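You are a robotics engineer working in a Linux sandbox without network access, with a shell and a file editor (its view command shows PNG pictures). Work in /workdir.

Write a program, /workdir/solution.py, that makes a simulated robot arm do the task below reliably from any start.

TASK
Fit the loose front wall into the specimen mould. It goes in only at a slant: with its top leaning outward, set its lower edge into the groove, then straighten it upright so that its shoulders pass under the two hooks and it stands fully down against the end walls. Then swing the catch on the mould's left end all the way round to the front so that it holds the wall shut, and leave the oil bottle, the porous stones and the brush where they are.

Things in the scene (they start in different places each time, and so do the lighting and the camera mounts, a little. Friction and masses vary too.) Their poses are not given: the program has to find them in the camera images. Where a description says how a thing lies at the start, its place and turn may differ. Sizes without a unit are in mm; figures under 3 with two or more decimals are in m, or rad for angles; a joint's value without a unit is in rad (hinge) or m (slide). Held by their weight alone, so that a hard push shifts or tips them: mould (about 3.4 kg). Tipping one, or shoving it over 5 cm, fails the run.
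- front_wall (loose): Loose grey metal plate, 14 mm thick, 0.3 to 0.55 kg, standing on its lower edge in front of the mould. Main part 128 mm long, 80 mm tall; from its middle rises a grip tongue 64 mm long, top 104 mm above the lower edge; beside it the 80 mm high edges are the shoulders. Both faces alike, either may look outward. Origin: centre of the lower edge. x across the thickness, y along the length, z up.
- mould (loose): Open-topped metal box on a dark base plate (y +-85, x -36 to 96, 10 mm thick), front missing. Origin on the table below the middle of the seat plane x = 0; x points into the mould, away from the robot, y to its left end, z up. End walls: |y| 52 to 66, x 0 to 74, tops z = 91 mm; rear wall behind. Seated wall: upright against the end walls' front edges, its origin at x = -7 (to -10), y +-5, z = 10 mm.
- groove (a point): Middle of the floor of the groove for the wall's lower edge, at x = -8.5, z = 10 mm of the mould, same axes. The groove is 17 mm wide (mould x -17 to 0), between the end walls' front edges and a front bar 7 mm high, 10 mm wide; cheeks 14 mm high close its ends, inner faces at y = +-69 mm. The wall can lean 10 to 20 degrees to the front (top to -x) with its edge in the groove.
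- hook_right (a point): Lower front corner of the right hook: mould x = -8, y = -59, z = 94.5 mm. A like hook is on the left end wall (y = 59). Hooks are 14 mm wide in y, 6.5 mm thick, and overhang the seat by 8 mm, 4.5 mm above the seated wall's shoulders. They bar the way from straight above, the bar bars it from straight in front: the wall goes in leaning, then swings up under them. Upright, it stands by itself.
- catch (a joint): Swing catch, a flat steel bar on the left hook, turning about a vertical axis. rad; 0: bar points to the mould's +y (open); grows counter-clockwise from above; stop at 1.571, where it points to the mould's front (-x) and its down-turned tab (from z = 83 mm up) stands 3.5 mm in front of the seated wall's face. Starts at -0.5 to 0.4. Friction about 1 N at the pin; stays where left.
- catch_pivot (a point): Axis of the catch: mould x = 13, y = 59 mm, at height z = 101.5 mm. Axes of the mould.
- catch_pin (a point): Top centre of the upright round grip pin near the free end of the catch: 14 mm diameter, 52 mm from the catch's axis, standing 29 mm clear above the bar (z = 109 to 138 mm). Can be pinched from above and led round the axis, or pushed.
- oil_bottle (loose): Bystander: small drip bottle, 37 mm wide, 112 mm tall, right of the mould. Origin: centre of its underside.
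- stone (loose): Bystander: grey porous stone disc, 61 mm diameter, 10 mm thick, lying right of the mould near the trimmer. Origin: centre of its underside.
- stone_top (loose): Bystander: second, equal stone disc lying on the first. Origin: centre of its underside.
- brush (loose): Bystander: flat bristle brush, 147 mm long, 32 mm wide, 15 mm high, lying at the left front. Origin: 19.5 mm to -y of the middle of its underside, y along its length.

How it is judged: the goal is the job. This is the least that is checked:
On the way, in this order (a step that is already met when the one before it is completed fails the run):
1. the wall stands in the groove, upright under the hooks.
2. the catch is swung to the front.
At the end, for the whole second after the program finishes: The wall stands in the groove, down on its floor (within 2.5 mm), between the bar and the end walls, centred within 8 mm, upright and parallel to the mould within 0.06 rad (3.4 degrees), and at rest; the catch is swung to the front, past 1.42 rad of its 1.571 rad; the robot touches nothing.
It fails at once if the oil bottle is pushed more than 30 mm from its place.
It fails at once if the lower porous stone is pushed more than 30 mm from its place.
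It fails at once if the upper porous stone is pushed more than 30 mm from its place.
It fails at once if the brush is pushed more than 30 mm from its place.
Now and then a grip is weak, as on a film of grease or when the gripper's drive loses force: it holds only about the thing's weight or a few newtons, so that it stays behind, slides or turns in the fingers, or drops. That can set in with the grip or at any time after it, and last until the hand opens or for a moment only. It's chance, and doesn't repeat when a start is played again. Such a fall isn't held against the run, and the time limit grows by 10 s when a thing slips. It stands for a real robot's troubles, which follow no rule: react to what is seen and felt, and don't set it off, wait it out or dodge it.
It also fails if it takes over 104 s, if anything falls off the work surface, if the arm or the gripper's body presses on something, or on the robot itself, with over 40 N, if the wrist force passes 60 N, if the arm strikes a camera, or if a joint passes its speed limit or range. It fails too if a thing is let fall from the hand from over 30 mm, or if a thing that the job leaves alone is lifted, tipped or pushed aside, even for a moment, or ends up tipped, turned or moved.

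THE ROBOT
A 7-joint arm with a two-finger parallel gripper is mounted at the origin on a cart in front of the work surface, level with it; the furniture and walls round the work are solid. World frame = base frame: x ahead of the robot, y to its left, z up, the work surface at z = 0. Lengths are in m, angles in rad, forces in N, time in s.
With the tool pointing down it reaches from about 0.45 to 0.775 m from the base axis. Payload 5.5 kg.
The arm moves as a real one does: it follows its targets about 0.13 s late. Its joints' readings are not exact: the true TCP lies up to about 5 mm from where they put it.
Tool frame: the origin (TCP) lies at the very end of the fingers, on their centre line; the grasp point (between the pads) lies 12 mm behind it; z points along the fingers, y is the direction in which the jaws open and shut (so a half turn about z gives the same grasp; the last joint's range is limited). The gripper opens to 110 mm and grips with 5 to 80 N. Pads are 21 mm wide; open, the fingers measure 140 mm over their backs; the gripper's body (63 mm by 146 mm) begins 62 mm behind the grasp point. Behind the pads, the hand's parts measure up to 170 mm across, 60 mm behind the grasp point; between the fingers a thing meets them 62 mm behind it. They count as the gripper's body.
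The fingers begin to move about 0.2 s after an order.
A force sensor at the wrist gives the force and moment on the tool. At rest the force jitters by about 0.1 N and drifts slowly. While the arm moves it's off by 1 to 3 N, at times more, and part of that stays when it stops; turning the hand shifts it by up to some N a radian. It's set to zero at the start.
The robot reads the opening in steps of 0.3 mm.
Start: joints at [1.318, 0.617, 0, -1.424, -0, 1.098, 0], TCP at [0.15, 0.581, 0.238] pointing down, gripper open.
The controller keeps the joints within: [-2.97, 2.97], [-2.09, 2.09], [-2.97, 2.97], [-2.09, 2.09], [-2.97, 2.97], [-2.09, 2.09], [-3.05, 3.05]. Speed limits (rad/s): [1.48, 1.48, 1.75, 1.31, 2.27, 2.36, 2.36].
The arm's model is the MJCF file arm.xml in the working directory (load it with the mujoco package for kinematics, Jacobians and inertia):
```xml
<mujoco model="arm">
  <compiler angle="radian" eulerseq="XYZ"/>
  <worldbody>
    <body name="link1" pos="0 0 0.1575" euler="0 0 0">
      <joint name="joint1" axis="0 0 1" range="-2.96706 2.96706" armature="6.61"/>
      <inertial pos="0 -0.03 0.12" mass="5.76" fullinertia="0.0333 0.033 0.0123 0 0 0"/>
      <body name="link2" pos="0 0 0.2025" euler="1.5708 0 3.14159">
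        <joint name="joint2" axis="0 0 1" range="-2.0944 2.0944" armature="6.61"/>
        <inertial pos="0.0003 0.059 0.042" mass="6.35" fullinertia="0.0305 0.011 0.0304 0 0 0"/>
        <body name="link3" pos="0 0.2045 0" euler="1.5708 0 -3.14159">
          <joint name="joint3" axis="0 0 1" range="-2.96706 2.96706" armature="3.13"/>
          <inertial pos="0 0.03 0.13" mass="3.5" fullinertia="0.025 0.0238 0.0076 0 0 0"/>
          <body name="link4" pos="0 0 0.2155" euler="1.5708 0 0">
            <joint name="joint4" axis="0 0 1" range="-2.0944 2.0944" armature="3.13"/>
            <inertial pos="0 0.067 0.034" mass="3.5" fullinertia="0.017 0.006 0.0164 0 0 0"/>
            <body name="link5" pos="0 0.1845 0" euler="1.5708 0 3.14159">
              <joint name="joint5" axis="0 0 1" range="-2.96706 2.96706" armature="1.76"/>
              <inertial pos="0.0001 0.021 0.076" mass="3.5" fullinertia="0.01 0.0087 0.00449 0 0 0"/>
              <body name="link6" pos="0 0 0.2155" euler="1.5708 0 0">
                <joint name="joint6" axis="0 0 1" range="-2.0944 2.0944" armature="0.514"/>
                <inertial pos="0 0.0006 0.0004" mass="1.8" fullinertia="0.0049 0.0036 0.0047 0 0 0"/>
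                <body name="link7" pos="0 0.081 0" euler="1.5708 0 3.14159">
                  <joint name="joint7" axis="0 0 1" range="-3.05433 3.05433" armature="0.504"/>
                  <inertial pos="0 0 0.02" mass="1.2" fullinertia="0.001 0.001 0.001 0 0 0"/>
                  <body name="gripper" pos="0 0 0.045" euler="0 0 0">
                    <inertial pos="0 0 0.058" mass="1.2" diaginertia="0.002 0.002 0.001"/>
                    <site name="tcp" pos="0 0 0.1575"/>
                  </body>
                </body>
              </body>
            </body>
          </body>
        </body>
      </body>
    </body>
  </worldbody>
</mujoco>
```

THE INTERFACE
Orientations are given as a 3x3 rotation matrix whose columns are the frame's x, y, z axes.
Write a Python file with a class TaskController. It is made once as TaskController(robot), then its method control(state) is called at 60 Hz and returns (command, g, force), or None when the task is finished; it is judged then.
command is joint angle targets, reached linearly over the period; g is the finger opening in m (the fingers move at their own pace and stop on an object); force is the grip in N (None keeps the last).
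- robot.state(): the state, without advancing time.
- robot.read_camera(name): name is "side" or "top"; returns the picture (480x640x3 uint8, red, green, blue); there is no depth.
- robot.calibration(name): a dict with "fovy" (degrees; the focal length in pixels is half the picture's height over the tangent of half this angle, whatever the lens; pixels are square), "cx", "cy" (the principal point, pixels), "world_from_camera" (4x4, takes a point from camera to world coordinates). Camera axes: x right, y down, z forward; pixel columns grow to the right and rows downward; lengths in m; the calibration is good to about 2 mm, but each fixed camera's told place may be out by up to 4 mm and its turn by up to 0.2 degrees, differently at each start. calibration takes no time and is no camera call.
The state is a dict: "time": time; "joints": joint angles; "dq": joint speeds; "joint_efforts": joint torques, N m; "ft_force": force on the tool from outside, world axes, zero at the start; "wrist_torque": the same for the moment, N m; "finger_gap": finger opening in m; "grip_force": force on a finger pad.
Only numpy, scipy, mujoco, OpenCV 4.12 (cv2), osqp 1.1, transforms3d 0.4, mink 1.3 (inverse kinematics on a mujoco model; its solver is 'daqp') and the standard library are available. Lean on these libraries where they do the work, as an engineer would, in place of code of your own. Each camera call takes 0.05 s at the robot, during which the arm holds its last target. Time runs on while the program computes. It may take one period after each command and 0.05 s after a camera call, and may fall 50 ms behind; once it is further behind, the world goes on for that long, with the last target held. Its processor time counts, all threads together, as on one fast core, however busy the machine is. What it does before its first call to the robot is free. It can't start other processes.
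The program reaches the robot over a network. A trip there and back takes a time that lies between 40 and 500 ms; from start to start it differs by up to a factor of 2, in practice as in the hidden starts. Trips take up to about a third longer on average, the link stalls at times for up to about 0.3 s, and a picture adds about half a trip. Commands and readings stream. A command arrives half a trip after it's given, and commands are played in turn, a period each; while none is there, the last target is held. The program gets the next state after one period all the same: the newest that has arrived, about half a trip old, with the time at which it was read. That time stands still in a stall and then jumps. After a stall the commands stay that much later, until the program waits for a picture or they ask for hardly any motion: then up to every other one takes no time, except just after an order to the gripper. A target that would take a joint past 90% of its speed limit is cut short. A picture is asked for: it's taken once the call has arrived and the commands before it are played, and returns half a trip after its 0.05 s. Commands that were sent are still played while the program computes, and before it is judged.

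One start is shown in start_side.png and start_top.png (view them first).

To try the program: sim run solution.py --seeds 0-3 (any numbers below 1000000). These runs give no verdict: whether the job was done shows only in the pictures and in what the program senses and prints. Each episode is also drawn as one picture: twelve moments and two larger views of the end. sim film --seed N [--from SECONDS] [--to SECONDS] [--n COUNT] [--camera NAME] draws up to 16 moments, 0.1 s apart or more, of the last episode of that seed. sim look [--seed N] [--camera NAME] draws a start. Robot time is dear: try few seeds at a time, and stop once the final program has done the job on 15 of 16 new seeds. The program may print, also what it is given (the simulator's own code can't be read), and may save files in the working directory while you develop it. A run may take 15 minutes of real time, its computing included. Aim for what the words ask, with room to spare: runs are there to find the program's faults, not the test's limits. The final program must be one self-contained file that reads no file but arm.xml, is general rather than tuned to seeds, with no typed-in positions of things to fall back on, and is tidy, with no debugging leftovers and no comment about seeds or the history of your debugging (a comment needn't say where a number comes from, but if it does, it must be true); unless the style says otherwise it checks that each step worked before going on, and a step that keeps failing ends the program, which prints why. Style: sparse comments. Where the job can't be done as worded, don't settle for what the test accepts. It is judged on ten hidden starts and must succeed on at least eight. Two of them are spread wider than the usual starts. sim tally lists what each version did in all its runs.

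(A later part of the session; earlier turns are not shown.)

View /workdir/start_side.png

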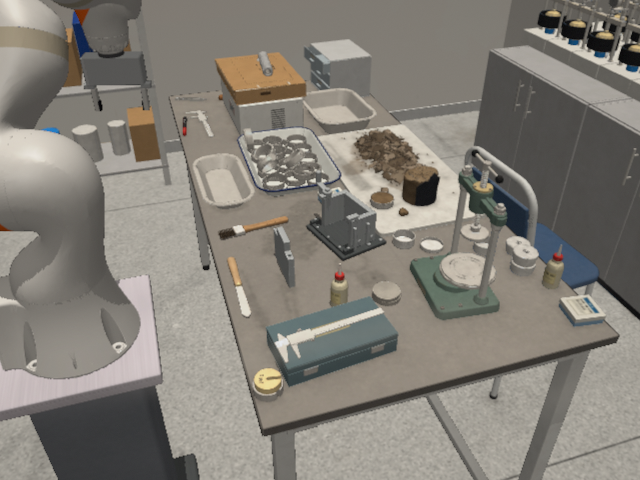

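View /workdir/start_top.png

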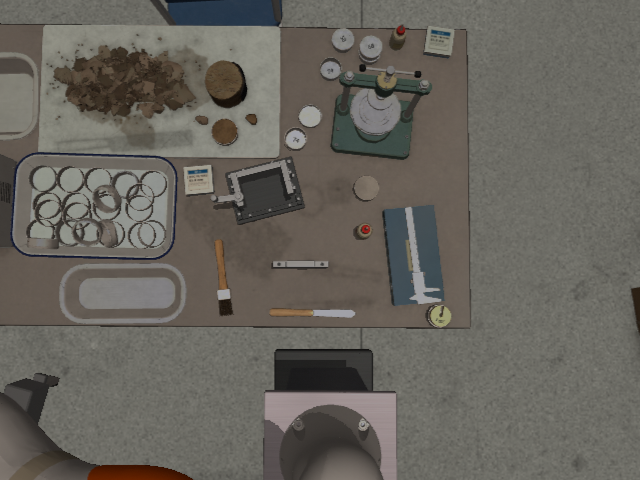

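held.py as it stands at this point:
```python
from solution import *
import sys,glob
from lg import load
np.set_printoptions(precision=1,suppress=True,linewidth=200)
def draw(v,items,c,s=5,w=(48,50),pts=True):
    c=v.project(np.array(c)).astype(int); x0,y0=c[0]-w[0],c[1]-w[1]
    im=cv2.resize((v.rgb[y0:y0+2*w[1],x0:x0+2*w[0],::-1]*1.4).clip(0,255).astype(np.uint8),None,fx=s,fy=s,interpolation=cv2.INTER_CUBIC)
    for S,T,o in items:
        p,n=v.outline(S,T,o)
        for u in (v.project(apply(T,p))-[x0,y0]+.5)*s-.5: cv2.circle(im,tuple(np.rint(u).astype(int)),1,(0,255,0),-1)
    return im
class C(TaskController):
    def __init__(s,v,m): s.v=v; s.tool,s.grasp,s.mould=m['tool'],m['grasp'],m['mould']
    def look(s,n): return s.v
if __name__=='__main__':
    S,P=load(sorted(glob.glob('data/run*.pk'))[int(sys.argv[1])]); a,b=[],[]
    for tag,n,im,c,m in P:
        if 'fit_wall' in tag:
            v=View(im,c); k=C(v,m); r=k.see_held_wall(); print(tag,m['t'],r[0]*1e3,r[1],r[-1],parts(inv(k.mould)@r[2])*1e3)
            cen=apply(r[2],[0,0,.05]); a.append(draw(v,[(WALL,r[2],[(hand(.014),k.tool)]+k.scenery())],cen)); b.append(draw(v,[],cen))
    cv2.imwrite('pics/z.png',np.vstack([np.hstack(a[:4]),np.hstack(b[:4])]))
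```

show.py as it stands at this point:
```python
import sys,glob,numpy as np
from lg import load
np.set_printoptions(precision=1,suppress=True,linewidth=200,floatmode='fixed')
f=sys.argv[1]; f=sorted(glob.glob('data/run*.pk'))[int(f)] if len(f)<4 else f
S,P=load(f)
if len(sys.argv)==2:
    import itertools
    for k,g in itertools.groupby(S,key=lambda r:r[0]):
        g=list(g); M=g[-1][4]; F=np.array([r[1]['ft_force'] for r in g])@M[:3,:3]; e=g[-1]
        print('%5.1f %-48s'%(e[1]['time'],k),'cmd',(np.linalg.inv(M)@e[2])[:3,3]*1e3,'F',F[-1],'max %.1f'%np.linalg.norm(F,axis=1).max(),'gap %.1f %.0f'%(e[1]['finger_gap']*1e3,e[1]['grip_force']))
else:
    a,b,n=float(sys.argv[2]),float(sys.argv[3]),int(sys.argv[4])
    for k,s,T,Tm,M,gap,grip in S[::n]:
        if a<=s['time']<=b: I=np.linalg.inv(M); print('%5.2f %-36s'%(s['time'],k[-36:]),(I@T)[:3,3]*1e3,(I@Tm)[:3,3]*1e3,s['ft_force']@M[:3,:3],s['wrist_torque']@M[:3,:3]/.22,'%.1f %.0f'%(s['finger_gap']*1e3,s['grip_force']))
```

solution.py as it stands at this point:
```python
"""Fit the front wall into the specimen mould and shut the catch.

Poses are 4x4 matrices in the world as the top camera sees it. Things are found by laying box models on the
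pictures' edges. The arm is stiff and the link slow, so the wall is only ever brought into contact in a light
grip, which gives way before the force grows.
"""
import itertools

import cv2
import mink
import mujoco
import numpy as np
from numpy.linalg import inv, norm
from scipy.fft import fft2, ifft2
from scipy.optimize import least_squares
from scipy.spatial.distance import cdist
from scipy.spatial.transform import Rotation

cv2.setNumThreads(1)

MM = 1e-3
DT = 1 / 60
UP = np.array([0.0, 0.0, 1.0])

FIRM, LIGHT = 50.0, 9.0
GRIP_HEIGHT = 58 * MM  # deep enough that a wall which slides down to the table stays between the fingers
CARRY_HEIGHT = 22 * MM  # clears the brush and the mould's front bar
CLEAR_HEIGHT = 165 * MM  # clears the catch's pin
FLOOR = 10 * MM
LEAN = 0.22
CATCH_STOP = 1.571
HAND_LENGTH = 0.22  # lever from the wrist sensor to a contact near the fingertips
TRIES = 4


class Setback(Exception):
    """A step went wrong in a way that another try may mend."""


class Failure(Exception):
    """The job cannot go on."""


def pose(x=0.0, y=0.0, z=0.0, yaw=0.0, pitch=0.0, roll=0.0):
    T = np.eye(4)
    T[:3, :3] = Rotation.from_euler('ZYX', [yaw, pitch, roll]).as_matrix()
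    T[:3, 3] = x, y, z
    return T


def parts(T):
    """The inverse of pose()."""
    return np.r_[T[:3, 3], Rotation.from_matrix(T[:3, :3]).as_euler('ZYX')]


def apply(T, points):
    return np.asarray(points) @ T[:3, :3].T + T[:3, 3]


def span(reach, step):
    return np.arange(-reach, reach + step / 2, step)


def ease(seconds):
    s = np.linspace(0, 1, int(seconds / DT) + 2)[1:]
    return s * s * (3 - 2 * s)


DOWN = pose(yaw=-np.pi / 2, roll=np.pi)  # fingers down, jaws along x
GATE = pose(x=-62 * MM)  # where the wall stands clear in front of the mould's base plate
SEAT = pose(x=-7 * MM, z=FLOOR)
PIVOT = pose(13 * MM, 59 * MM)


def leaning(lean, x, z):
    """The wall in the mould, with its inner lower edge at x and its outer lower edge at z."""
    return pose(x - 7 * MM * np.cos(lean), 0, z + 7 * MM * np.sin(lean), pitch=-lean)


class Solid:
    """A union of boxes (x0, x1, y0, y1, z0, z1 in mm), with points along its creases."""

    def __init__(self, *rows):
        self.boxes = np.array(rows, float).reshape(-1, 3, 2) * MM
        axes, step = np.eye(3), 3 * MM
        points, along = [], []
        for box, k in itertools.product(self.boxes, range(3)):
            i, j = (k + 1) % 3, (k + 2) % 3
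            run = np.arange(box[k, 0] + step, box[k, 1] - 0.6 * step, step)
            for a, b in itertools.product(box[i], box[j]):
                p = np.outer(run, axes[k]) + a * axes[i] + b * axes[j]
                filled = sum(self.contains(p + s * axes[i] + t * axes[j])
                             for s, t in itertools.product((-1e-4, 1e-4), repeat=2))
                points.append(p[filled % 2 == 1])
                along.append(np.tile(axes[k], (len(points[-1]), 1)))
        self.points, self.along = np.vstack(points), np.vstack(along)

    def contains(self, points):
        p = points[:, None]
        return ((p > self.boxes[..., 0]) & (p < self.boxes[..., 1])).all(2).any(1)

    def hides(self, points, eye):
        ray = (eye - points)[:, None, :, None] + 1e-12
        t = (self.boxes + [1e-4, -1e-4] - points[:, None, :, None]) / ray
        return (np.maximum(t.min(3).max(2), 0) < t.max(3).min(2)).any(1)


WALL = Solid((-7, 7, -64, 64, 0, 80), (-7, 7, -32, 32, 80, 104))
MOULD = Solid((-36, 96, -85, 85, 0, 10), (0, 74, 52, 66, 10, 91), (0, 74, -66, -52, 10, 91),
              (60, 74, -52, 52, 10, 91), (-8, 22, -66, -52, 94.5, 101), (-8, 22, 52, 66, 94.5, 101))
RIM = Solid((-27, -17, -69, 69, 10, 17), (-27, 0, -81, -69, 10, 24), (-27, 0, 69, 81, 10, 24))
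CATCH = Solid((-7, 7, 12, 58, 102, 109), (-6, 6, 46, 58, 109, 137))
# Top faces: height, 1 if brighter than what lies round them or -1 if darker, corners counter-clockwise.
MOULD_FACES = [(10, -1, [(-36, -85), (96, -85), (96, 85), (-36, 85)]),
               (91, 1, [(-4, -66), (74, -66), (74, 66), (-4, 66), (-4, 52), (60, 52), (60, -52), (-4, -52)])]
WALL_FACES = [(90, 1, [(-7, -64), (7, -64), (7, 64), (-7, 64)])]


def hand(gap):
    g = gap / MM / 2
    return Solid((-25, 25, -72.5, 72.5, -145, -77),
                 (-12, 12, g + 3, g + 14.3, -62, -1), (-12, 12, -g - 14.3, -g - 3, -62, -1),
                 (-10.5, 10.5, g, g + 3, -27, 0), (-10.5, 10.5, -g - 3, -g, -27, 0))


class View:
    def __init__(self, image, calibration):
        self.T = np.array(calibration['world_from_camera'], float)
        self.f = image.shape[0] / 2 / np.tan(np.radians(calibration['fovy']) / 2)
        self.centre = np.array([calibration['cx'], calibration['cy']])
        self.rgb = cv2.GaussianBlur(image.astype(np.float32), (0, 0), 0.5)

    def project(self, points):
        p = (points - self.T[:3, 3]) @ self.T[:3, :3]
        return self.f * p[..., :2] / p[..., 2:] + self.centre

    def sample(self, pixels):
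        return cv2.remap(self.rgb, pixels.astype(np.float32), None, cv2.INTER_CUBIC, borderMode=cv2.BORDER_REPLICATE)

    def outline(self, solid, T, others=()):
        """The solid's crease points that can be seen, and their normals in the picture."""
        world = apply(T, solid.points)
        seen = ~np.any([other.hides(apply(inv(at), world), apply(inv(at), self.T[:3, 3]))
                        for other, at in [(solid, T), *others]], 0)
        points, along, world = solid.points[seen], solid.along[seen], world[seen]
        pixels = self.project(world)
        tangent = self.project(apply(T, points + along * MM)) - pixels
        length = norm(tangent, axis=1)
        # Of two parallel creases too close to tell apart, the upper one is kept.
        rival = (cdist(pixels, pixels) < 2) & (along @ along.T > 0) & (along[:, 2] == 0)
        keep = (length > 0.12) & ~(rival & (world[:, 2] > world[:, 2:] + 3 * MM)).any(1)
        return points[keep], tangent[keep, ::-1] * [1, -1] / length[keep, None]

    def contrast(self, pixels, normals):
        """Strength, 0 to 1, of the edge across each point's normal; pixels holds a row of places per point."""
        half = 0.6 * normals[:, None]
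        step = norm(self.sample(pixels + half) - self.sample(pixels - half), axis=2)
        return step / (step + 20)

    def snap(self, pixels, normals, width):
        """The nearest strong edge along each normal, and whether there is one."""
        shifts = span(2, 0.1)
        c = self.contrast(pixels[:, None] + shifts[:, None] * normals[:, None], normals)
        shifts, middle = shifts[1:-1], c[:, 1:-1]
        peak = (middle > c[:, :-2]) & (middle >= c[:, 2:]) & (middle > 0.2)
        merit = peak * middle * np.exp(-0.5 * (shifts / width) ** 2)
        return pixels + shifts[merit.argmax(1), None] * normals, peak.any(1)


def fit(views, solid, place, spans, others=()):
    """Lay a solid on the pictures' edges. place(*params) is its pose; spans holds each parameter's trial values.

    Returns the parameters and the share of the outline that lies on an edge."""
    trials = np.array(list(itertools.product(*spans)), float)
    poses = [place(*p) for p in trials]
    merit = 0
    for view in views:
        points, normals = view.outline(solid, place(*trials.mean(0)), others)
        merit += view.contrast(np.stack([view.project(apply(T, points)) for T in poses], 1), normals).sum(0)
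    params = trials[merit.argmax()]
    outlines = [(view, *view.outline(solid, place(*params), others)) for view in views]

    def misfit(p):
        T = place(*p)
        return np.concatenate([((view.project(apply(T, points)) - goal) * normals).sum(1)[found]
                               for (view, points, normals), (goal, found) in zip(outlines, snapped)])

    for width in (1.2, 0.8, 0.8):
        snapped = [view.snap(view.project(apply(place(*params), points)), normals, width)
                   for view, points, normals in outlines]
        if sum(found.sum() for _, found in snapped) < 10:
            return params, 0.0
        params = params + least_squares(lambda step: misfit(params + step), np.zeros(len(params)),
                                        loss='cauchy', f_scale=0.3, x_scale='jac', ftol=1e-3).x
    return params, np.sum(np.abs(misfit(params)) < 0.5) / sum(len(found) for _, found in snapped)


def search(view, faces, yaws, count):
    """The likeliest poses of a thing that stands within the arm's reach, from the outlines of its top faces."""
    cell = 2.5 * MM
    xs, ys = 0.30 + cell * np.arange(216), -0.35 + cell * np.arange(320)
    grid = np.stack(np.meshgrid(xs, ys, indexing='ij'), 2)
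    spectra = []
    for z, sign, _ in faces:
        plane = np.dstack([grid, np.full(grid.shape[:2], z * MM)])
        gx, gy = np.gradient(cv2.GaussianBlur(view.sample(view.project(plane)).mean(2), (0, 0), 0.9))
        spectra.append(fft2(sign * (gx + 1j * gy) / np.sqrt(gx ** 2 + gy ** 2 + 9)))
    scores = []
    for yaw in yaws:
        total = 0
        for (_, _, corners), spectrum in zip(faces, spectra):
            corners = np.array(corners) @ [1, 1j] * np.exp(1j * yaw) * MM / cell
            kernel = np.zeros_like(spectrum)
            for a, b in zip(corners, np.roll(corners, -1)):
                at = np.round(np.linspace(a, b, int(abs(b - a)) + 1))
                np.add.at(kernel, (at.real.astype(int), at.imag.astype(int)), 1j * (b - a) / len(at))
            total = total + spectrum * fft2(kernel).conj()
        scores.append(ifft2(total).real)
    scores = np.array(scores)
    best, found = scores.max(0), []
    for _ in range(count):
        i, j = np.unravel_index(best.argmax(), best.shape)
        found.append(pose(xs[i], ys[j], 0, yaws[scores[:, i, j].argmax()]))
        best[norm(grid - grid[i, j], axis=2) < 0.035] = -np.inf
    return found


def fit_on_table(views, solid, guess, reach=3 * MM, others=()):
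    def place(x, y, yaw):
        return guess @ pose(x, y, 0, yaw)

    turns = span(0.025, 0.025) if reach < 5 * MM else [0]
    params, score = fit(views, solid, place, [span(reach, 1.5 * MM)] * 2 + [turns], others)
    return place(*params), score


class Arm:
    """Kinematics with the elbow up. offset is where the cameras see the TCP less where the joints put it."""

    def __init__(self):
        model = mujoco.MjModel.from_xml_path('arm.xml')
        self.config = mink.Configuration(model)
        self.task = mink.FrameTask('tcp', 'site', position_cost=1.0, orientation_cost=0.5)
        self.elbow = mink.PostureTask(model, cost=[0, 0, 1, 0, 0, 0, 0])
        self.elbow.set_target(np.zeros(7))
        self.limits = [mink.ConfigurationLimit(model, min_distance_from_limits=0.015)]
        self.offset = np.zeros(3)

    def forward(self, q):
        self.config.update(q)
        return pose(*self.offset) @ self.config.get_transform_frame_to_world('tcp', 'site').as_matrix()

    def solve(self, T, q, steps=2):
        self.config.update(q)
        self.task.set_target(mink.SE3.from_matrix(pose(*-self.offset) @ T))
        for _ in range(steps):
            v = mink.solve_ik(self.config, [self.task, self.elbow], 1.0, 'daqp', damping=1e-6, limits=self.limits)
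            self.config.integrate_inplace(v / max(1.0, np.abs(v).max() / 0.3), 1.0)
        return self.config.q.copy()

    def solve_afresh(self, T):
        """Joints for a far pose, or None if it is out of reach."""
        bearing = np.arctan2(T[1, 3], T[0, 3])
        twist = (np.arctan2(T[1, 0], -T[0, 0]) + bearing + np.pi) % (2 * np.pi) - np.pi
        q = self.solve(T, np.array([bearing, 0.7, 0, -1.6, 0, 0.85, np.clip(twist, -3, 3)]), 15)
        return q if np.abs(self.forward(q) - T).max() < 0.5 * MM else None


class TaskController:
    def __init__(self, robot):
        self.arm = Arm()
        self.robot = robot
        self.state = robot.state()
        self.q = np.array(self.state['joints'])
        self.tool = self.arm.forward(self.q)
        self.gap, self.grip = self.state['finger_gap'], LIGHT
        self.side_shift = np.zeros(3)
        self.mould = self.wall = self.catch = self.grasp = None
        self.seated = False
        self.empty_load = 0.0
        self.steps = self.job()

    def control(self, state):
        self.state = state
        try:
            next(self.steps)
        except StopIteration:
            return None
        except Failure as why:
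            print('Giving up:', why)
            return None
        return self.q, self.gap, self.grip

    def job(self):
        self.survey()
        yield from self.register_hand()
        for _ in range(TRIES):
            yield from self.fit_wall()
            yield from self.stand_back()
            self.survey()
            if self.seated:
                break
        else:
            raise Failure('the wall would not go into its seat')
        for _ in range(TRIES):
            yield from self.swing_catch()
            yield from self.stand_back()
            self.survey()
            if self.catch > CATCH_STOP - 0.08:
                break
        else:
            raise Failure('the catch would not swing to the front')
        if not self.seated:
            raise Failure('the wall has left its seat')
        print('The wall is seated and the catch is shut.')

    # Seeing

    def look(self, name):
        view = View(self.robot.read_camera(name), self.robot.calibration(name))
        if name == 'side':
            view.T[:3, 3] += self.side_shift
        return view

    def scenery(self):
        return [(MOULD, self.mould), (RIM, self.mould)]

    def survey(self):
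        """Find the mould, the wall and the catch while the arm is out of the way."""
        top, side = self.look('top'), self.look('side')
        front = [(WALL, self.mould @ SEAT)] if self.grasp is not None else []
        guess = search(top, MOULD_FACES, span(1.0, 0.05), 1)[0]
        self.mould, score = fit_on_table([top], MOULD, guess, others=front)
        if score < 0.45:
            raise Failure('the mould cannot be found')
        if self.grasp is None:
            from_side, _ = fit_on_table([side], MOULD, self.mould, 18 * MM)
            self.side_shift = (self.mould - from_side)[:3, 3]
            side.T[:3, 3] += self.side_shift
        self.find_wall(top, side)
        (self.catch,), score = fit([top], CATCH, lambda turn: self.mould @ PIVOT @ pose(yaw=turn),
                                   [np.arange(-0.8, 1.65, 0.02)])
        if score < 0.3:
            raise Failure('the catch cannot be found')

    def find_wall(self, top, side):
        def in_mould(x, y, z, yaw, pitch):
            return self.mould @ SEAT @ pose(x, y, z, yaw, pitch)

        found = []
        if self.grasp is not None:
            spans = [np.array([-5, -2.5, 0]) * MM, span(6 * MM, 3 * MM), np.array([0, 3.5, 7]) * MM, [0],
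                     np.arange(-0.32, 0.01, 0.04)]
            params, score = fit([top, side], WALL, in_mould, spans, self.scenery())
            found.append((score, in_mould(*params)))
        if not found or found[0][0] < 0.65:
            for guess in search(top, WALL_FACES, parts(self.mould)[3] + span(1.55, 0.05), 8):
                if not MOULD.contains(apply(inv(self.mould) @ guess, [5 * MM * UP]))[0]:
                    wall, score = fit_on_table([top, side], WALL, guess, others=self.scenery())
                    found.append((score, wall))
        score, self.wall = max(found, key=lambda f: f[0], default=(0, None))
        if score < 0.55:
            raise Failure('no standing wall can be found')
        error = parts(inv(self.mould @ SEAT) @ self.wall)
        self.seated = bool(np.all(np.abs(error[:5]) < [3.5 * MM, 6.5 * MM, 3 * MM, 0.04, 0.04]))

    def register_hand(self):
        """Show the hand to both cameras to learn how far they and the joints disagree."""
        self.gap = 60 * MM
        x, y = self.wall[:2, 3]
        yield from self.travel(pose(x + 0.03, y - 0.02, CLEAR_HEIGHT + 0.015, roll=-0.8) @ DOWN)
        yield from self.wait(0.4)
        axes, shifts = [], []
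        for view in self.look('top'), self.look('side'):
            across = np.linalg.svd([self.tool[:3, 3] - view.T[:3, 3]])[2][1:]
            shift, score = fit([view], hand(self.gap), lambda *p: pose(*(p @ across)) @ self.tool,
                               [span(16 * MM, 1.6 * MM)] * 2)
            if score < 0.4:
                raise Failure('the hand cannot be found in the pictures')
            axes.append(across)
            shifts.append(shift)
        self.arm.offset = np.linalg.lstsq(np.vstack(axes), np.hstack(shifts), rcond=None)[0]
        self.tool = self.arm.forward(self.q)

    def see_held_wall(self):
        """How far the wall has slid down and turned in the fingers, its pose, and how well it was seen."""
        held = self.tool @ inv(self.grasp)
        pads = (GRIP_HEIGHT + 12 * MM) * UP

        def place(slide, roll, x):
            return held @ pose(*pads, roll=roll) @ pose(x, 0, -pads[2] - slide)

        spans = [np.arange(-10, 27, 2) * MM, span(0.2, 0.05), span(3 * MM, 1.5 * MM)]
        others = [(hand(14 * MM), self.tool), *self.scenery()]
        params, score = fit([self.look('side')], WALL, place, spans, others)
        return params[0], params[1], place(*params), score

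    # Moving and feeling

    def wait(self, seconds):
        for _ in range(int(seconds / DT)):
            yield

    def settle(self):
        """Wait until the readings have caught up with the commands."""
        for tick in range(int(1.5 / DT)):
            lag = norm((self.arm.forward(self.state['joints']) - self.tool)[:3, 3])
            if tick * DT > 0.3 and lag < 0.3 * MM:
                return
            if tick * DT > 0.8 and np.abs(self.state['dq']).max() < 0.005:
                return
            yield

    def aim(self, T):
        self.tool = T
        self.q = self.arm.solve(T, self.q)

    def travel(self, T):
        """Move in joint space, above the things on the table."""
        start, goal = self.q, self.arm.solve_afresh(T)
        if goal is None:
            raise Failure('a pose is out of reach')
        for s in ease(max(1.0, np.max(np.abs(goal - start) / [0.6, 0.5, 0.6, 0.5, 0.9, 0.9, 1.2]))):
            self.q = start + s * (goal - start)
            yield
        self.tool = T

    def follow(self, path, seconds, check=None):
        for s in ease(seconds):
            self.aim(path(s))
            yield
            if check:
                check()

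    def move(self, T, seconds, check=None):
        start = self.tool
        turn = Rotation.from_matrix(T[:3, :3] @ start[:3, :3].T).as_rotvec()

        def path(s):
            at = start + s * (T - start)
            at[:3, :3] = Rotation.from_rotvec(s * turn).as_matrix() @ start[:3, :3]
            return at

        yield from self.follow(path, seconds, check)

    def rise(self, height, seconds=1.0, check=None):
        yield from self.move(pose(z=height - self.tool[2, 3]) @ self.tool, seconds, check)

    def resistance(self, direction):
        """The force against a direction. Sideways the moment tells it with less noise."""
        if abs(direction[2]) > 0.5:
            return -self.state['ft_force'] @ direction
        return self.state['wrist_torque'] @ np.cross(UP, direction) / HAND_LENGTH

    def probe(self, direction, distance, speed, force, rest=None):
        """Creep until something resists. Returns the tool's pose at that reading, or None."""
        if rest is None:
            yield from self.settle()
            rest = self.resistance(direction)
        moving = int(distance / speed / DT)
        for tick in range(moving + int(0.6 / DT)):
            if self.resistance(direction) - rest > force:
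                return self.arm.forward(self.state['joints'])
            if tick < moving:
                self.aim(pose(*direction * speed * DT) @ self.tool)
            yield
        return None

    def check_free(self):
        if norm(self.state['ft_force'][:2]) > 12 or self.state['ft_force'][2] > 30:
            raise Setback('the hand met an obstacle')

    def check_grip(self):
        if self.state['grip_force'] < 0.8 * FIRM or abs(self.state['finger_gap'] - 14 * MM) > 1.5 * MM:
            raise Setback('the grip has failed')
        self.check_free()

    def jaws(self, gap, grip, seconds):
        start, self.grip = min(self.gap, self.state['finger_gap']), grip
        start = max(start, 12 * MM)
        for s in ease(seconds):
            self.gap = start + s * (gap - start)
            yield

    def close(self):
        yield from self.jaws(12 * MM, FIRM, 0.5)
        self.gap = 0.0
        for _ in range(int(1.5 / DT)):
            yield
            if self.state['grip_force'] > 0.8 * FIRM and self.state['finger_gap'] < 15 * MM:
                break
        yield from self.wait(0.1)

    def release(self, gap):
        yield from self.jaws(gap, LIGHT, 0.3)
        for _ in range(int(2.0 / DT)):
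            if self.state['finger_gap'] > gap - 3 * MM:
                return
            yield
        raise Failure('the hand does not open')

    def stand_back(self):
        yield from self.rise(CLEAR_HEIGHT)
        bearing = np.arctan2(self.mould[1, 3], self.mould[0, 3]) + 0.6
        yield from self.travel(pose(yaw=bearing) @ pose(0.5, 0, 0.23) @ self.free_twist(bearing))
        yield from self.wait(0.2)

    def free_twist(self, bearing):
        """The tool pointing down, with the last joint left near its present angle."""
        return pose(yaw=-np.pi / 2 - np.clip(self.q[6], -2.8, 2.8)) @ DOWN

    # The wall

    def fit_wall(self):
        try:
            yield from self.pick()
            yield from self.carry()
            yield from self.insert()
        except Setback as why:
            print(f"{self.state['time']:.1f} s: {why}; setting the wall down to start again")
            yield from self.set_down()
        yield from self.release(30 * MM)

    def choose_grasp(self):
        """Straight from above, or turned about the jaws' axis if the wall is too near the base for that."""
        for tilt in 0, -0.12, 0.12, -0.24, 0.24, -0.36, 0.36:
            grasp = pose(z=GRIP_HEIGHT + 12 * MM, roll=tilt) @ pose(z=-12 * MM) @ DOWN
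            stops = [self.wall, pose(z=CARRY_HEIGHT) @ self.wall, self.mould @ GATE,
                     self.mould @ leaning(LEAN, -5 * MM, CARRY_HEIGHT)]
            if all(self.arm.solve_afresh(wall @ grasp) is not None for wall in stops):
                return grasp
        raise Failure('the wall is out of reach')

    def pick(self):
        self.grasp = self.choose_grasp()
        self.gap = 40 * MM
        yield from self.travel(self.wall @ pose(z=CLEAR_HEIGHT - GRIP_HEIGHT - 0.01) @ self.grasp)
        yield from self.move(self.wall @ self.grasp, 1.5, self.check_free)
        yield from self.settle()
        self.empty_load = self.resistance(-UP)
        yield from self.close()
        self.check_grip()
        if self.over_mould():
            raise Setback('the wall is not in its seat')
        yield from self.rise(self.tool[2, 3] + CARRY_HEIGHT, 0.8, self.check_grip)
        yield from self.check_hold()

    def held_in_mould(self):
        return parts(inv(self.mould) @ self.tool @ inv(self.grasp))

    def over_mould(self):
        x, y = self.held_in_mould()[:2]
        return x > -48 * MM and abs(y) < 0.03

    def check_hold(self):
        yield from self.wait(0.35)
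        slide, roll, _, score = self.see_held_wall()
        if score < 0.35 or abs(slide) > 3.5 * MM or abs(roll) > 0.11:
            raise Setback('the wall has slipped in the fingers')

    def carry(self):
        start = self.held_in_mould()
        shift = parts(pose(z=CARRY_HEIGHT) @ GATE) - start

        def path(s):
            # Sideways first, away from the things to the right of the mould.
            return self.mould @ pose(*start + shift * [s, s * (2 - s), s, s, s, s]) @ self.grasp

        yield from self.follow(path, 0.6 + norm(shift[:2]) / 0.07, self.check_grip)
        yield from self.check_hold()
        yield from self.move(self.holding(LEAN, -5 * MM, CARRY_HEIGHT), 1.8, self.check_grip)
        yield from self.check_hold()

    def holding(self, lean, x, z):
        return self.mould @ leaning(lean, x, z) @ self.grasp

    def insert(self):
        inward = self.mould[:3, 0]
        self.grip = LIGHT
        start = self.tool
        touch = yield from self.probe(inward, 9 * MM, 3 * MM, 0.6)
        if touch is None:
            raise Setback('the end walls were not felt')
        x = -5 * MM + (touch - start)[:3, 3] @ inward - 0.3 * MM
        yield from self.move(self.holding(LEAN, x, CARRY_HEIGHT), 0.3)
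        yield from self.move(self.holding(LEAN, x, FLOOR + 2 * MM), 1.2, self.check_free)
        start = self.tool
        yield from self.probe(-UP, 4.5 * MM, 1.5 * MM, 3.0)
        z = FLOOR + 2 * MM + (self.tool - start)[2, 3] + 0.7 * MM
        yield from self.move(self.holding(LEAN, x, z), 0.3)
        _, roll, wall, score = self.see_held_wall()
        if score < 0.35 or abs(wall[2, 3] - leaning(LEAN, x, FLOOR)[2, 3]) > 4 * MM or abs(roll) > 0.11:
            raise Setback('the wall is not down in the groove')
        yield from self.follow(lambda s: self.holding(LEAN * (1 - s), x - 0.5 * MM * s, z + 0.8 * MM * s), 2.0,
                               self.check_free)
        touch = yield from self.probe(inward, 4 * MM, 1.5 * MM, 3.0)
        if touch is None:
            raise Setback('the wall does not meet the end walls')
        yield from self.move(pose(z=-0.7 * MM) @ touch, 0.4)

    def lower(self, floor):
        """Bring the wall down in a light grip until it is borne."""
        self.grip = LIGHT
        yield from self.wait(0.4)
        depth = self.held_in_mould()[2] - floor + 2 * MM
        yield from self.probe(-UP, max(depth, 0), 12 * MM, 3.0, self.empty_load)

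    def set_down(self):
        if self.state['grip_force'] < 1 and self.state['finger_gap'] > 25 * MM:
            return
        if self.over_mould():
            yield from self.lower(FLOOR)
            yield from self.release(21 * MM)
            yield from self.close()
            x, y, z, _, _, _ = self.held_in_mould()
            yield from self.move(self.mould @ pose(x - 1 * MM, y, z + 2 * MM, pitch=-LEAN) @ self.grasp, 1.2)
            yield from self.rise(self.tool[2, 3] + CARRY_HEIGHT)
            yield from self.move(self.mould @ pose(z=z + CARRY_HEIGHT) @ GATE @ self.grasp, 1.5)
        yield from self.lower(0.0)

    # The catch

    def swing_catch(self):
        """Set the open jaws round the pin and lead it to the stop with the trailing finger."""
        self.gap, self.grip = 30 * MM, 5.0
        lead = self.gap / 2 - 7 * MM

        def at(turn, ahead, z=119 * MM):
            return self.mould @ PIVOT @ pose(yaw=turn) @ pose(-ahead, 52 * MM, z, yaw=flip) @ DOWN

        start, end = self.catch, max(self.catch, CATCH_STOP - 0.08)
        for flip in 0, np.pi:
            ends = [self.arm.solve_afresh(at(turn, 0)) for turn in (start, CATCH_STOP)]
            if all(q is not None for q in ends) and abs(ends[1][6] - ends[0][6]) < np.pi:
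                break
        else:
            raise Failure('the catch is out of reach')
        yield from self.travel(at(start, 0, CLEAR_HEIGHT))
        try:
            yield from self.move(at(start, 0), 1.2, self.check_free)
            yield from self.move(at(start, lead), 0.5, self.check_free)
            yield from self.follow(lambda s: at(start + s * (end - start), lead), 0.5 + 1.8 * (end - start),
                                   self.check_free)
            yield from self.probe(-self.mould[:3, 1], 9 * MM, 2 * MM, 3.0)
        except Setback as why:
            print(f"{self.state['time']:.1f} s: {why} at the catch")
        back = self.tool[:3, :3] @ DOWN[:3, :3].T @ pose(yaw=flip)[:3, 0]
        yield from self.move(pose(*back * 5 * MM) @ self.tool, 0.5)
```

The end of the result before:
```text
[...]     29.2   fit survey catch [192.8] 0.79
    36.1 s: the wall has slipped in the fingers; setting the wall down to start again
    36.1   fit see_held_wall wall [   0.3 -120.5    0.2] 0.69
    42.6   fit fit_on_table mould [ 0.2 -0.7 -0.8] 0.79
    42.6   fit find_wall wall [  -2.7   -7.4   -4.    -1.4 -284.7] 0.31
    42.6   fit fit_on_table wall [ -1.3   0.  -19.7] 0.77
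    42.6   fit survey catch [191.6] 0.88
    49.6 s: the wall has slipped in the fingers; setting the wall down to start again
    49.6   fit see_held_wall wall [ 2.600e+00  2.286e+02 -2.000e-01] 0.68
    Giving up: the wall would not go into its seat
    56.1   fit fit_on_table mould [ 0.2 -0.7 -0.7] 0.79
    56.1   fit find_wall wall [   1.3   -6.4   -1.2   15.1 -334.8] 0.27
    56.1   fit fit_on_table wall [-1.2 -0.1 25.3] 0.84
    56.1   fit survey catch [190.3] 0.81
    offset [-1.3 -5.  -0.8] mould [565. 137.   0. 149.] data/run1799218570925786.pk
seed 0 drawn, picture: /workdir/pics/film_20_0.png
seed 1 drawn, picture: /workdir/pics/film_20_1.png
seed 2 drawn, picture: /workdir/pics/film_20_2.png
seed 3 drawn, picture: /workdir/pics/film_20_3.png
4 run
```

```bash
cd /workdir; ls data/run*; for k in 1 2 4; do python held.py $k >/dev/null; cp pics/z.png pics/h$k.png; done; python -c "
import cv2,numpy as np
cv2.imwrite('pics/z.png',np.hstack([cv2.imread('pics/h1.png')[:,480:1440],cv2.imread('pics/h2.png')[:,:480],cv2.imread('pics/h4.png')[:,480:960]]))"
```

View /workdir/pics/z.png

```text
data/run1799218382621318.pk
data/run1799218570845827.pk
data/run1799218570925786.pk
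data/run1799218570939644.pk
data/run1799218570951565.pk
```

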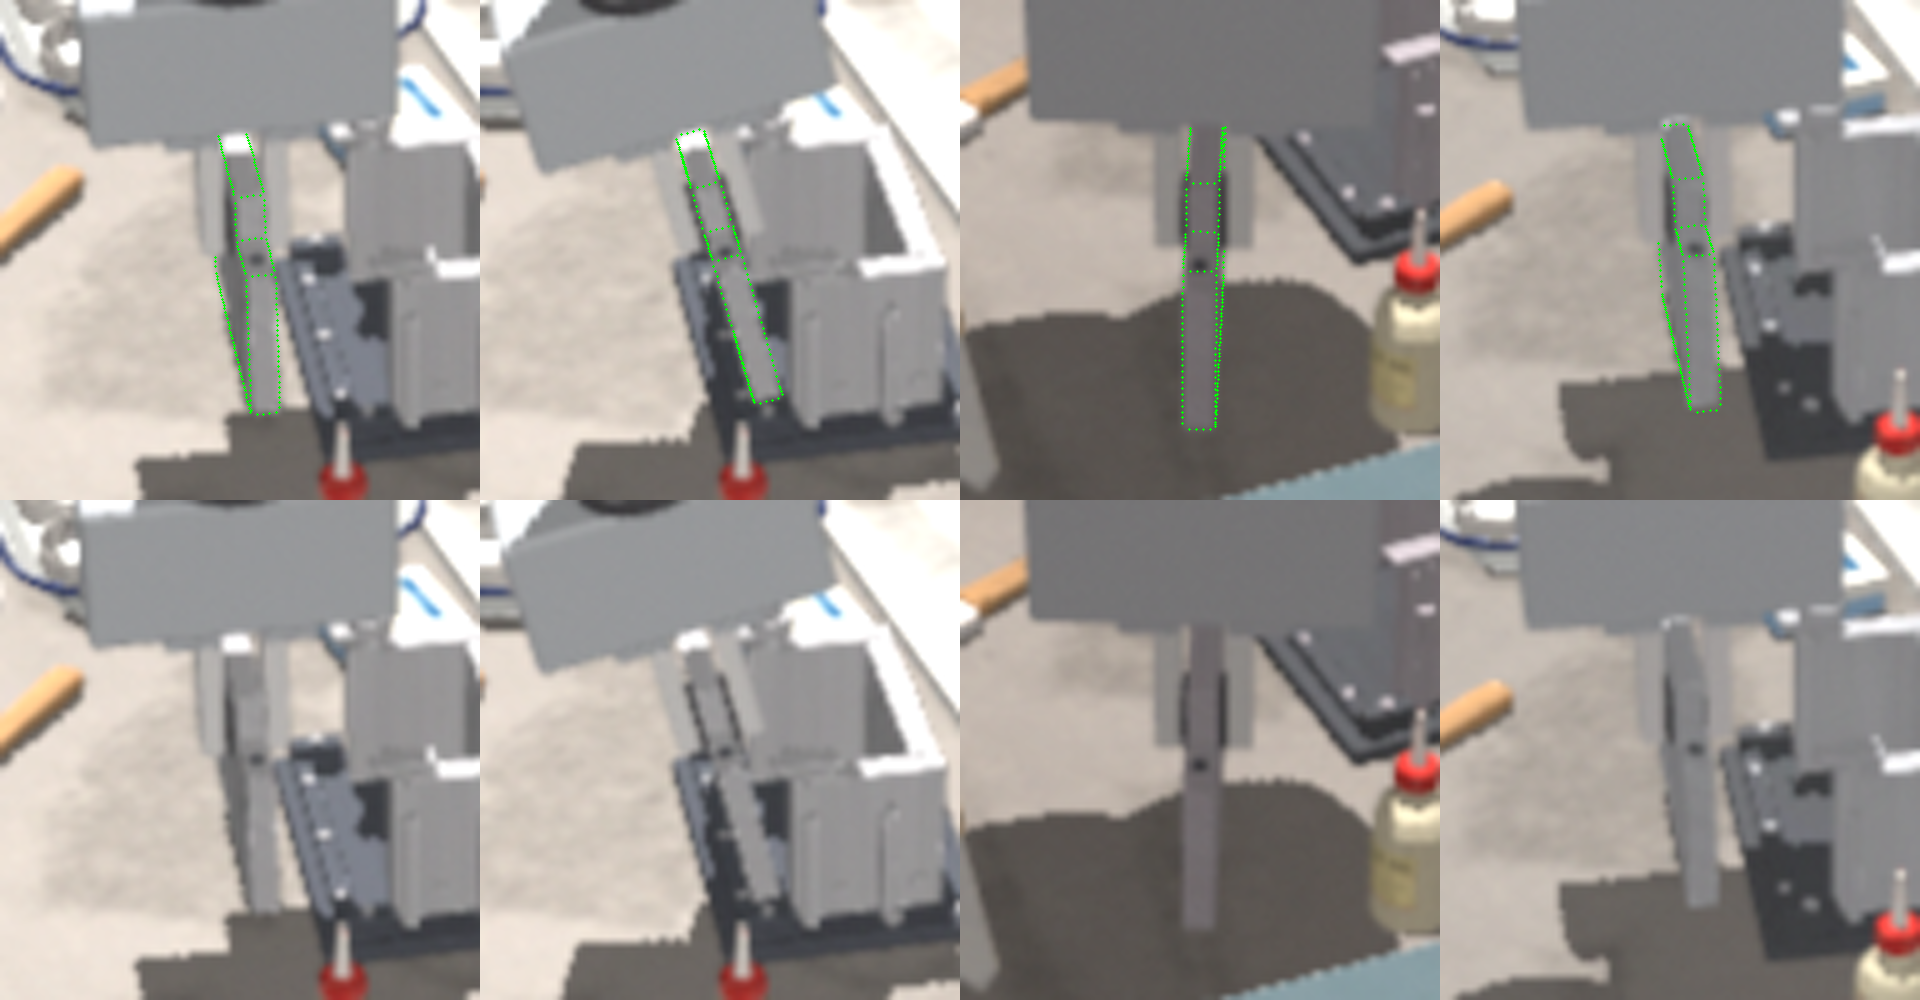

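```bash
cd /workdir; cat > t8.py <<'E'
from solution import *
import pickle
class R:
    def __init__(s,d): s.d=d
    def state(s): return s.d['state']
    def read_camera(s,n): return s.d[n]
    def calibration(s,n): return s.d['c'+n]
A=[]
for i in range(12):
    c=TaskController(R(pickle.load(open('data/start%d.pk'%i,'rb')))); c.survey(); v=c.look('top')
    g=np.stack(np.meshgrid(np.arange(-.012,.0121,.001),np.arange(-.07,.0701,.001),[.08],indexing='ij'),3)[:,:,0]
    A.append(v.sample(v.project(apply(c.wall,g))).mean(2))
A=np.mean(A,0); print(list(zip(range(-70,-36),A[12,:34].astype(int).tolist()))); print(list(zip(range(37,71),A[12,107:].astype(int).tolist())))
E
OMP_NUM_THREADS=1 python t8.py
```

```text
[(-70, 94), (-69, 93), (-68, 92), (-67, 92), (-66, 95), (-65, 102), (-64, 113), (-63, 128), (-62, 142), (-61, 152), (-60, 155), (-59, 155), (-58, 154), (-57, 151), (-56, 144), (-55, 135), (-54, 122), (-53, 103), (-52, 86), (-51, 75), (-50, 72), (-49, 75), (-48, 83), (-47, 97), (-46, 114), (-45, 130), (-44, 141), (-43, 147), (-42, 149), (-41, 148), (-40, 146), (-39, 145), (-38, 143), (-37, 140)]
[(37, 147), (38, 151), (39, 154), (40, 156), (41, 156), (42, 155), (43, 153), (44, 148), (45, 137), (46, 122), (47, 103), (48, 86), (49, 75), (50, 71), (51, 74), (52, 84), (53, 98), (54, 117), (55, 133), (56, 147), (57, 154), (58, 156), (59, 157), (60, 157), (61, 154), (62, 150), (63, 138), (64, 121), (65, 104), (66, 93), (67, 91), (68, 90), (69, 91), (70, 92)]
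```

```bash
cd /workdir; python - <<'E'
s=open('solution.py').read()
def rep(a,b):
    global s
    assert s.count(a)==1,a
    s=s.replace(a,b)
rep("""WALL = Solid((-7, 7, -64, 64, 0, 80), (-7, 7, -32, 32, 80, 104))
""","""WALL = Solid((-7, 7, -64, 64, 0, 80), (-7, 7, -32, 32, 80, 104),
             (-4, 4, 46, 54, 80, 80.3), (-4, 4, -54, -46, 80, 80.3))  # the last two are the shoulders' dark spots
""")
a=s.index("    def see_held_wall"); b=s.index("    # Moving and feeling")
s=s[:a]+'''    def see_held_wall(self):
        """How far the wall has slid down in the fingers, its pose, and how well it was seen."""
        held = self.tool @ inv(self.grasp)

        def place(slide, x):
            return held @ pose(x, 0, -slide)

        spans = [np.arange(-10, 27) * MM, span(3 * MM, MM)]
        others = [(hand(14 * MM), self.tool), *self.scenery()]
        params, score = fit([self.look('side')], WALL, place, spans, others)
        return params[0], place(*params), score

'''+s[b:]
rep("slide, roll, _, score","slide, _, score")
rep("_, roll, wall, score","_, wall, score")
s=s.replace(" or abs(roll) > 0.11","")
open('solution.py','w').write(s)
E
cat > t9.py <<'E'
from held import *
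for f in sorted(glob.glob('data/run*.pk'))[int(sys.argv[1]):]:
    S,P=load(f); print(f)
    for tag,n,im,c,m in P:
        if 'fit_wall' in tag and n=='side':
            v=View(im,c); out=[]
            for s in (0,5,10,20):
                k=C(v,m); k.grasp=pose(z=-s*MM)@k.grasp; r=k.see_held_wall(); out.append('%5.1f (%.2f)'%(r[0]*1e3-s,r[-1]))
            print('   %-44s'%tag,*out)
E
OMP_NUM_THREADS=1 python t9.py 0
```

```text
data/run1799218382621318.pk
   fit_wall/pick:545/check_hold/wait              0.2 (0.67)   0.2 (0.67)   0.3 (0.69)   0.3 (0.69)
   fit_wall/carry:569/check_hold/wait             0.3 (0.80)   0.3 (0.80)   0.3 (0.80)   0.3 (0.80)
   fit_wall/carry:571/check_hold/wait             0.4 (0.78)   0.4 (0.78)   0.4 (0.78)   0.4 (0.78)
   fit_wall/insert:589/move/follow                0.3 (0.80)   0.3 (0.80)   0.3 (0.80)   0.3 (0.80)
data/run1799218570845827.pk
   fit_wall/pick:546/check_hold/wait              0.6 (0.80)   0.6 (0.80)   0.6 (0.80)   0.6 (0.80)
   fit_wall/carry:570/check_hold/wait             0.8 (0.67)   0.8 (0.67)   0.8 (0.65)   0.8 (0.65)
   fit_wall/carry:572/check_hold/wait             0.3 (0.79)   0.3 (0.79)   0.3 (0.79)   0.3 (0.79)
   fit_wall/pick:546/check_hold/wait              0.1 (0.64)   0.1 (0.64)   0.1 (0.64)   0.1 (0.64)
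   fit_wall/carry:570/check_hold/wait             0.6 (0.62)   0.8 (0.64)   0.8 (0.64)   0.7 (0.65)
   fit_wall/pick:546/check_hold/wait              0.3 (0.67)   0.3 (0.67)   0.2 (0.68)   0.3 (0.67)
   fit_wall/carry:570/check_hold/wait             0.8 (0.60)   0.8 (0.60)   0.7 (0.67)   0.8 (0.60)
   fit_wall/carry:572/check_hold/wait            -0.1 (0.79)  -0.1 (0.79)  -0.0 (0.80)  -0.0 (0.80)
   fit_wall/pick:546/check_hold/wait              0.5 (0.62)   0.5 (0.62)   0.4 (0.65)   0.5 (0.62)
data/run1799218570925786.pk
   fit_wall/pick:546/check_hold/wait             -0.9 (0.71)  -0.9 (0.71)  -0.8 (0.71)  -0.8 (0.71)
   fit_wall/pick:546/check_hold/wait             -0.8 (0.63)  -0.6 (0.62)  -0.6 (0.62)  -0.6 (0.62)
   fit_wall/pick:546/check_hold/wait             -0.8 (0.68)  -0.8 (0.68)  -0.8 (0.68)  -0.8 (0.68)
   fit_wall/pick:546/check_hold/wait             -0.9 (0.67)  -0.9 (0.67)  -0.9 (0.67)  -0.9 (0.70)
data/run1799218570939644.pk
   fit_wall/pick:546/check_hold/wait             -1.2 (0.88)  -1.2 (0.88)  -1.2 (0.88)  -1.2 (0.88)
   fit_wall/carry:570/check_hold/wait             0.3 (0.84)   0.3 (0.84)   0.3 (0.84)   0.3 (0.84)
   fit_wall/carry:572/check_hold/wait             0.6 (0.87)   0.5 (0.87)   0.5 (0.87)   0.5 (0.87)
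   fit_wall/insert:590/move/follow                0.4 (0.79)   0.4 (0.79)   0.4 (0.79)   0.4 (0.79)
data/run1799218570951565.pk
   fit_wall/pick:546/check_hold/wait             -0.8 (0.70)  -0.9 (0.71)  -0.9 (0.71)  -0.9 (0.71)
   fit_wall/carry:570/check_hold/wait             0.0 (0.65)   0.0 (0.65)  -0.1 (0.65)  -0.1 (0.65)
   fit_wall/pick:546/check_hold/wait             -0.6 (0.72)  -0.7 (0.71)  -0.7 (0.71)  -0.7 (0.70)
   fit_wall/pick:546/check_hold/wait             -0.6 (0.68)  -0.6 (0.68)  -0.6 (0.68)  -0.9 (0.70)
   fit_wall/carry:570/check_hold/wait            -0.9 (0.65)  -1.0 (0.65)  -1.0 (0.65)  -1.0 (0.65)
   fit_wall/pick:546/check_hold/wait             -0.8 (0.71)  -0.6 (0.72)  -0.6 (0.72)  -0.6 (0.72)
```

```bash
cd /workdir; python show.py 1 | sed -n 14,36p; cat solution.py devtail.py > dev.py; sim run dev.py --seeds 0,2,3,5 | grep -v "fit_on_table"
```

```text
 16.4 fit_wall/carry:572/check_hold/wait               cmd [-24.5   0.0  80.1] F [-0.1  0.0 -3.3] max 3.4 gap 13.7 50
 17.6 fit_wall/set_down:612/lower/wait                 cmd [-24.5   0.0  80.1] F [-0.1 -0.0 -3.2] max 3.4 gap 13.7 50
 18.5 fit_wall/set_down:612/lower/probe                cmd [-24.5   0.0  68.7] F [-1.5  0.3  1.8] max 3.4 gap 14.1 9
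 18.8 fit_wall/set_down:613/release/jaws               cmd [-24.5   0.0  68.7] F [-0.2 -0.4 17.1] max 17.1 gap 14.1 9
 19.4 fit_wall/set_down:613/release                    cmd [-24.5   0.0  68.7] F [-0.2 -0.0  0.2] max 17.7 gap 17.7 0
 19.9 fit_wall/set_down:614/close/jaws                 cmd [-24.5   0.0  68.7] F [-0.3  0.3  0.0] max 0.5 gap 20.9 0
 20.4 fit_wall/set_down:614/close                      cmd [-24.5   0.0  68.7] F [0.2 0.2 0.2] max 1.6 gap 13.7 37
 20.5 fit_wall/set_down:614/close/wait                 cmd [-24.5   0.0  68.7] F [0.2 0.2 0.4] max 0.7 gap 13.7 50
 21.7 fit_wall/set_down:616/move/follow                cmd [-25.5   0.0  70.7] F [ 0.0 -0.0 -3.0] max 3.3 gap 13.7 50
 22.7 fit_wall/set_down:617/rise/move/follow           cmd [-25.5   0.0  92.7] F [-0.0  0.2 -3.2] max 3.7 gap 13.7 50
 24.2 fit_wall/set_down:618/move/follow                cmd [-62.0   0.0  92.1] F [ 0.3 -0.1 -2.9] max 3.6 gap 13.7 50
 24.6 fit_wall/set_down:619/lower/wait                 cmd [-62.0   0.0  92.1] F [ 0.1 -0.1 -3.3] max 3.6 gap 13.7 50
 28.2 fit_wall/set_down:619/lower/probe                cmd [-62.0   0.0  56.1] F [ 0.1  0.1 -3.2] max 3.6 gap 14.1 9
 28.6 fit_wall/release/jaws                            cmd [-62.0   0.0  56.1] F [-0.0  0.0 -3.1] max 3.5 gap 14.1 9
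 29.1 fit_wall/release                                 cmd [-62.0   0.0  56.1] F [-0.0 -0.0  0.3] max 3.3 gap 26.8 0
 30.1 stand_back/rise/move/follow                      cmd [-62.0   0.0 165.0] F [-0.4 -0.0  0.0] max 1.9 gap 30.1 0
 31.2 stand_back/travel                                cmd [-62.0   0.0 165.0] F [ 1.2  0.2 -0.2] max 3.7 gap 30.1 0
 31.4 stand_back/wait                                  cmd [-280.7  192.4  230.0] F [-0.4  1.4  1.1] max 1.9 gap 30.1 0
 34.1 fit_wall/pick:537/travel                         cmd [-280.8  192.2  230.0] F [0.0 1.8 1.3] max 4.1 gap 39.9 0
 35.7 fit_wall/pick:538/move/follow                    cmd [-61.0  -2.6  58.0] F [ 0.1  0.1 -0.1] max 3.5 gap 39.9 0
 36.2 fit_wall/pick:539/settle                         cmd [-61.0  -2.6  58.0] F [ 0.0  0.1 -0.2] max 0.8 gap 39.9 0
 36.7 fit_wall/pick:541/close/jaws                     cmd [-61.0  -2.6  58.0] F [-0.1  0.0  0.0] max 0.3 gap 39.9 0
 37.3 fit_wall/pick:541/close                          cmd [-61.0  -2.6  58.0] F [ 0.4 -0.0  0.4] max 2.7 gap 14.4 3
seed 0: stopped at 114.01 s: out of time (114.01 s, 2.17 s of it while the program computed)
  peaks (forces smoothed over 0.04 s; joint_speed as a share of its limit): {'wrist_N': 21.28, 'joint_speed': 0.6}
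  printed:
    0.0   fit survey catch [385.5] 0.74
    3.4   fit register_hand hand [-1.8  2.3] 0.79
    3.4   fit register_hand hand [-4.3  0.3] 0.69
    10.1   fit see_held_wall wall [-0.7  0.1] 0.73
    12.6   fit see_held_wall wall [-0.1  0.1] 0.71
    15.4   fit see_held_wall wall [-0.1  0.1] 0.80
    22.5 s: the wall is not down in the groove; setting the wall down to start again
    22.5   fit see_held_wall wall [10.9  0.2] 0.71
    36.4   fit find_wall wall [   2.1   -3.6    5.4    8.9 -348.1] 0.36
    36.4   fit survey catch [386.] 0.77
    43.5   fit see_held_wall wall [-0.5 -0.1] 0.67
    45.0   fit see_held_wall wall [-0.5 -0. ] 0.65
    47.8   fit see_held_wall wall [-0.7  0.1] 0.85
    56.7 s: the wall is not down in the groove; setting the wall down to start again
    56.7   fit see_held_wall wall [8.8 1. ] 0.70
    70.1   fit find_wall wall [   2.1   -3.6    4.9    6.9 -347.5] 0.34
    70.1   fit survey catch [386.3] 0.74
    76.2 s: the grip has failed; setting the wall down to start again
    80.2   fit find_wall wall [   2.    -4.1    6.    13.5 -346.2] 0.35
    80.2   fit survey catch [386.8] 0.77
    87.3   fit see_held_wall wall [-0.4 -0.1] 0.73
    88.8   fit see_held_wall wall [-0.4 -0.1] 0.67
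    91.6   fit see_held_wall wall [-0.9 -0. ] 0.77
    98.9 s: the wall is not down in the groove; setting the wall down to start again
    98.9   fit see_held_wall wall [10.5  0.1] 0.76
seed 2: ran (61.56 s, 1.62 s of it while the program computed)
  peaks (forces smoothed over 0.04 s; joint_speed as a share of its limit): {'wrist_N': 16.62, 'joint_speed': 0.6}
  printed:
    0.0   fit survey catch [120.8] 0.67
    3.4   fit register_hand hand [-1.6  2.3] 0.67
    3.4   fit register_hand hand [-3.   0.5] 0.64
    10.3   fit see_held_wall wall [0.4 0.6] 0.80
    11.0 s: the grip has failed; setting the wall down to start again
    16.6   fit find_wall wall [   1.2   -5.1    7.9    8.2 -297.3] 0.44
    16.6   fit survey catch [116.9] 0.72
    24.4   fit see_held_wall wall [0.8 0.5] 0.80
    27.5   fit see_held_wall wall [0.9 0.8] 0.63
    30.3   fit see_held_wall wall [0.4 0.6] 0.79
    37.3   fit see_held_wall wall [0.5 1.2] 0.78
    45.1   fit find_wall wall [ 0.7 -0.3 -1.6  3.  -4.7] 0.79
    45.1   fit survey catch [136.2] 0.67
    The wall is seated and the catch is shut.
    58.6   fit find_wall wall [ 0.4 -0.5 -0.6  0.3 -3.1] 0.77
    58.6   fit survey catch [1569.5] 0.90
    offset [ 2.5 -1.6 -0.4] mould [ 587.  138.    0. -143.] data/run1799218907348821.pk
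seed 3: ran (43.43 s, 1.02 s of it while the program computed)
  peaks (forces smoothed over 0.04 s; joint_speed as a share of its limit): {'wrist_N': 12.47, 'joint_speed': 0.6}
  printed:
    0.0   fit survey catch [192.3] 0.79
    3.4   fit register_hand hand [-5.1 -0.3] 0.66
    3.4   fit register_hand hand [-1.3 -3.4] 0.73
    9.5   fit see_held_wall wall [-1.4 -0. ] 0.70
    12.9   fit see_held_wall wall [1.  1.2] 0.62
    15.5   fit see_held_wall wall [0.7 0.4] 0.67
    22.0   fit see_held_wall wall [1.2 0.3] 0.62
    29.3   fit find_wall wall [  1.4  -0.4  -1.2  -1.  -10.8] 0.72
    29.3   fit survey catch [190.9] 0.86
    The wall is seated and the catch is shut.
    41.0   fit find_wall wall [ 1.3 -0.3 -1.5  3.1 -8.9] 0.71
    41.0   fit survey catch [1570.4] 0.86
    offset [-1.2 -4.9 -0.8] mould [565. 137.   0. 151.] data/run1799218907229788.pk
seed 5: ran (45.51 s, 1.04 s of it while the program computed)
  peaks (forces smoothed over 0.04 s; joint_speed as a share of its limit): {'wrist_N': 9.84, 'joint_speed': 0.6}
  printed:
    0.0   fit survey catch [295.2] 0.71
    3.5   fit register_hand hand [-2.1 -2.3] 0.70
    3.5   fit register_hand hand [ 0.8 -3.4] 0.62
    9.9   fit see_held_wall wall [0.5 0. ] 0.88
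    13.8   fit see_held_wall wall [0.6 0.7] 0.84
    16.5   fit see_held_wall wall [-0.2  0.8] 0.73
    22.9   fit see_held_wall wall [0.8 0.7] 0.74
    30.6   fit find_wall wall [-1.   0.8 -0.7  0.4 11.8] 0.76
    30.6   fit survey catch [296.5] 0.78
    The wall is seated and the catch is shut.
    42.7   fit find_wall wall [-0.5  0.2 -1.   3.8  7.8] 0.75
    42.7   fit survey catch [1579.7] 0.89
    offset [-2.6 -2.  -1.5] mould [599. 139.   0. -32.] data/run1799218907305275.pk
seed 0 drawn, picture: /workdir/pics/film_24_0.png
seed 2 drawn, picture: /workdir/pics/film_24_2.png
seed 3 drawn, picture: /workdir/pics/film_24_3.png
seed 5 drawn, picture: /workdir/pics/film_24_5.png
4 run
```

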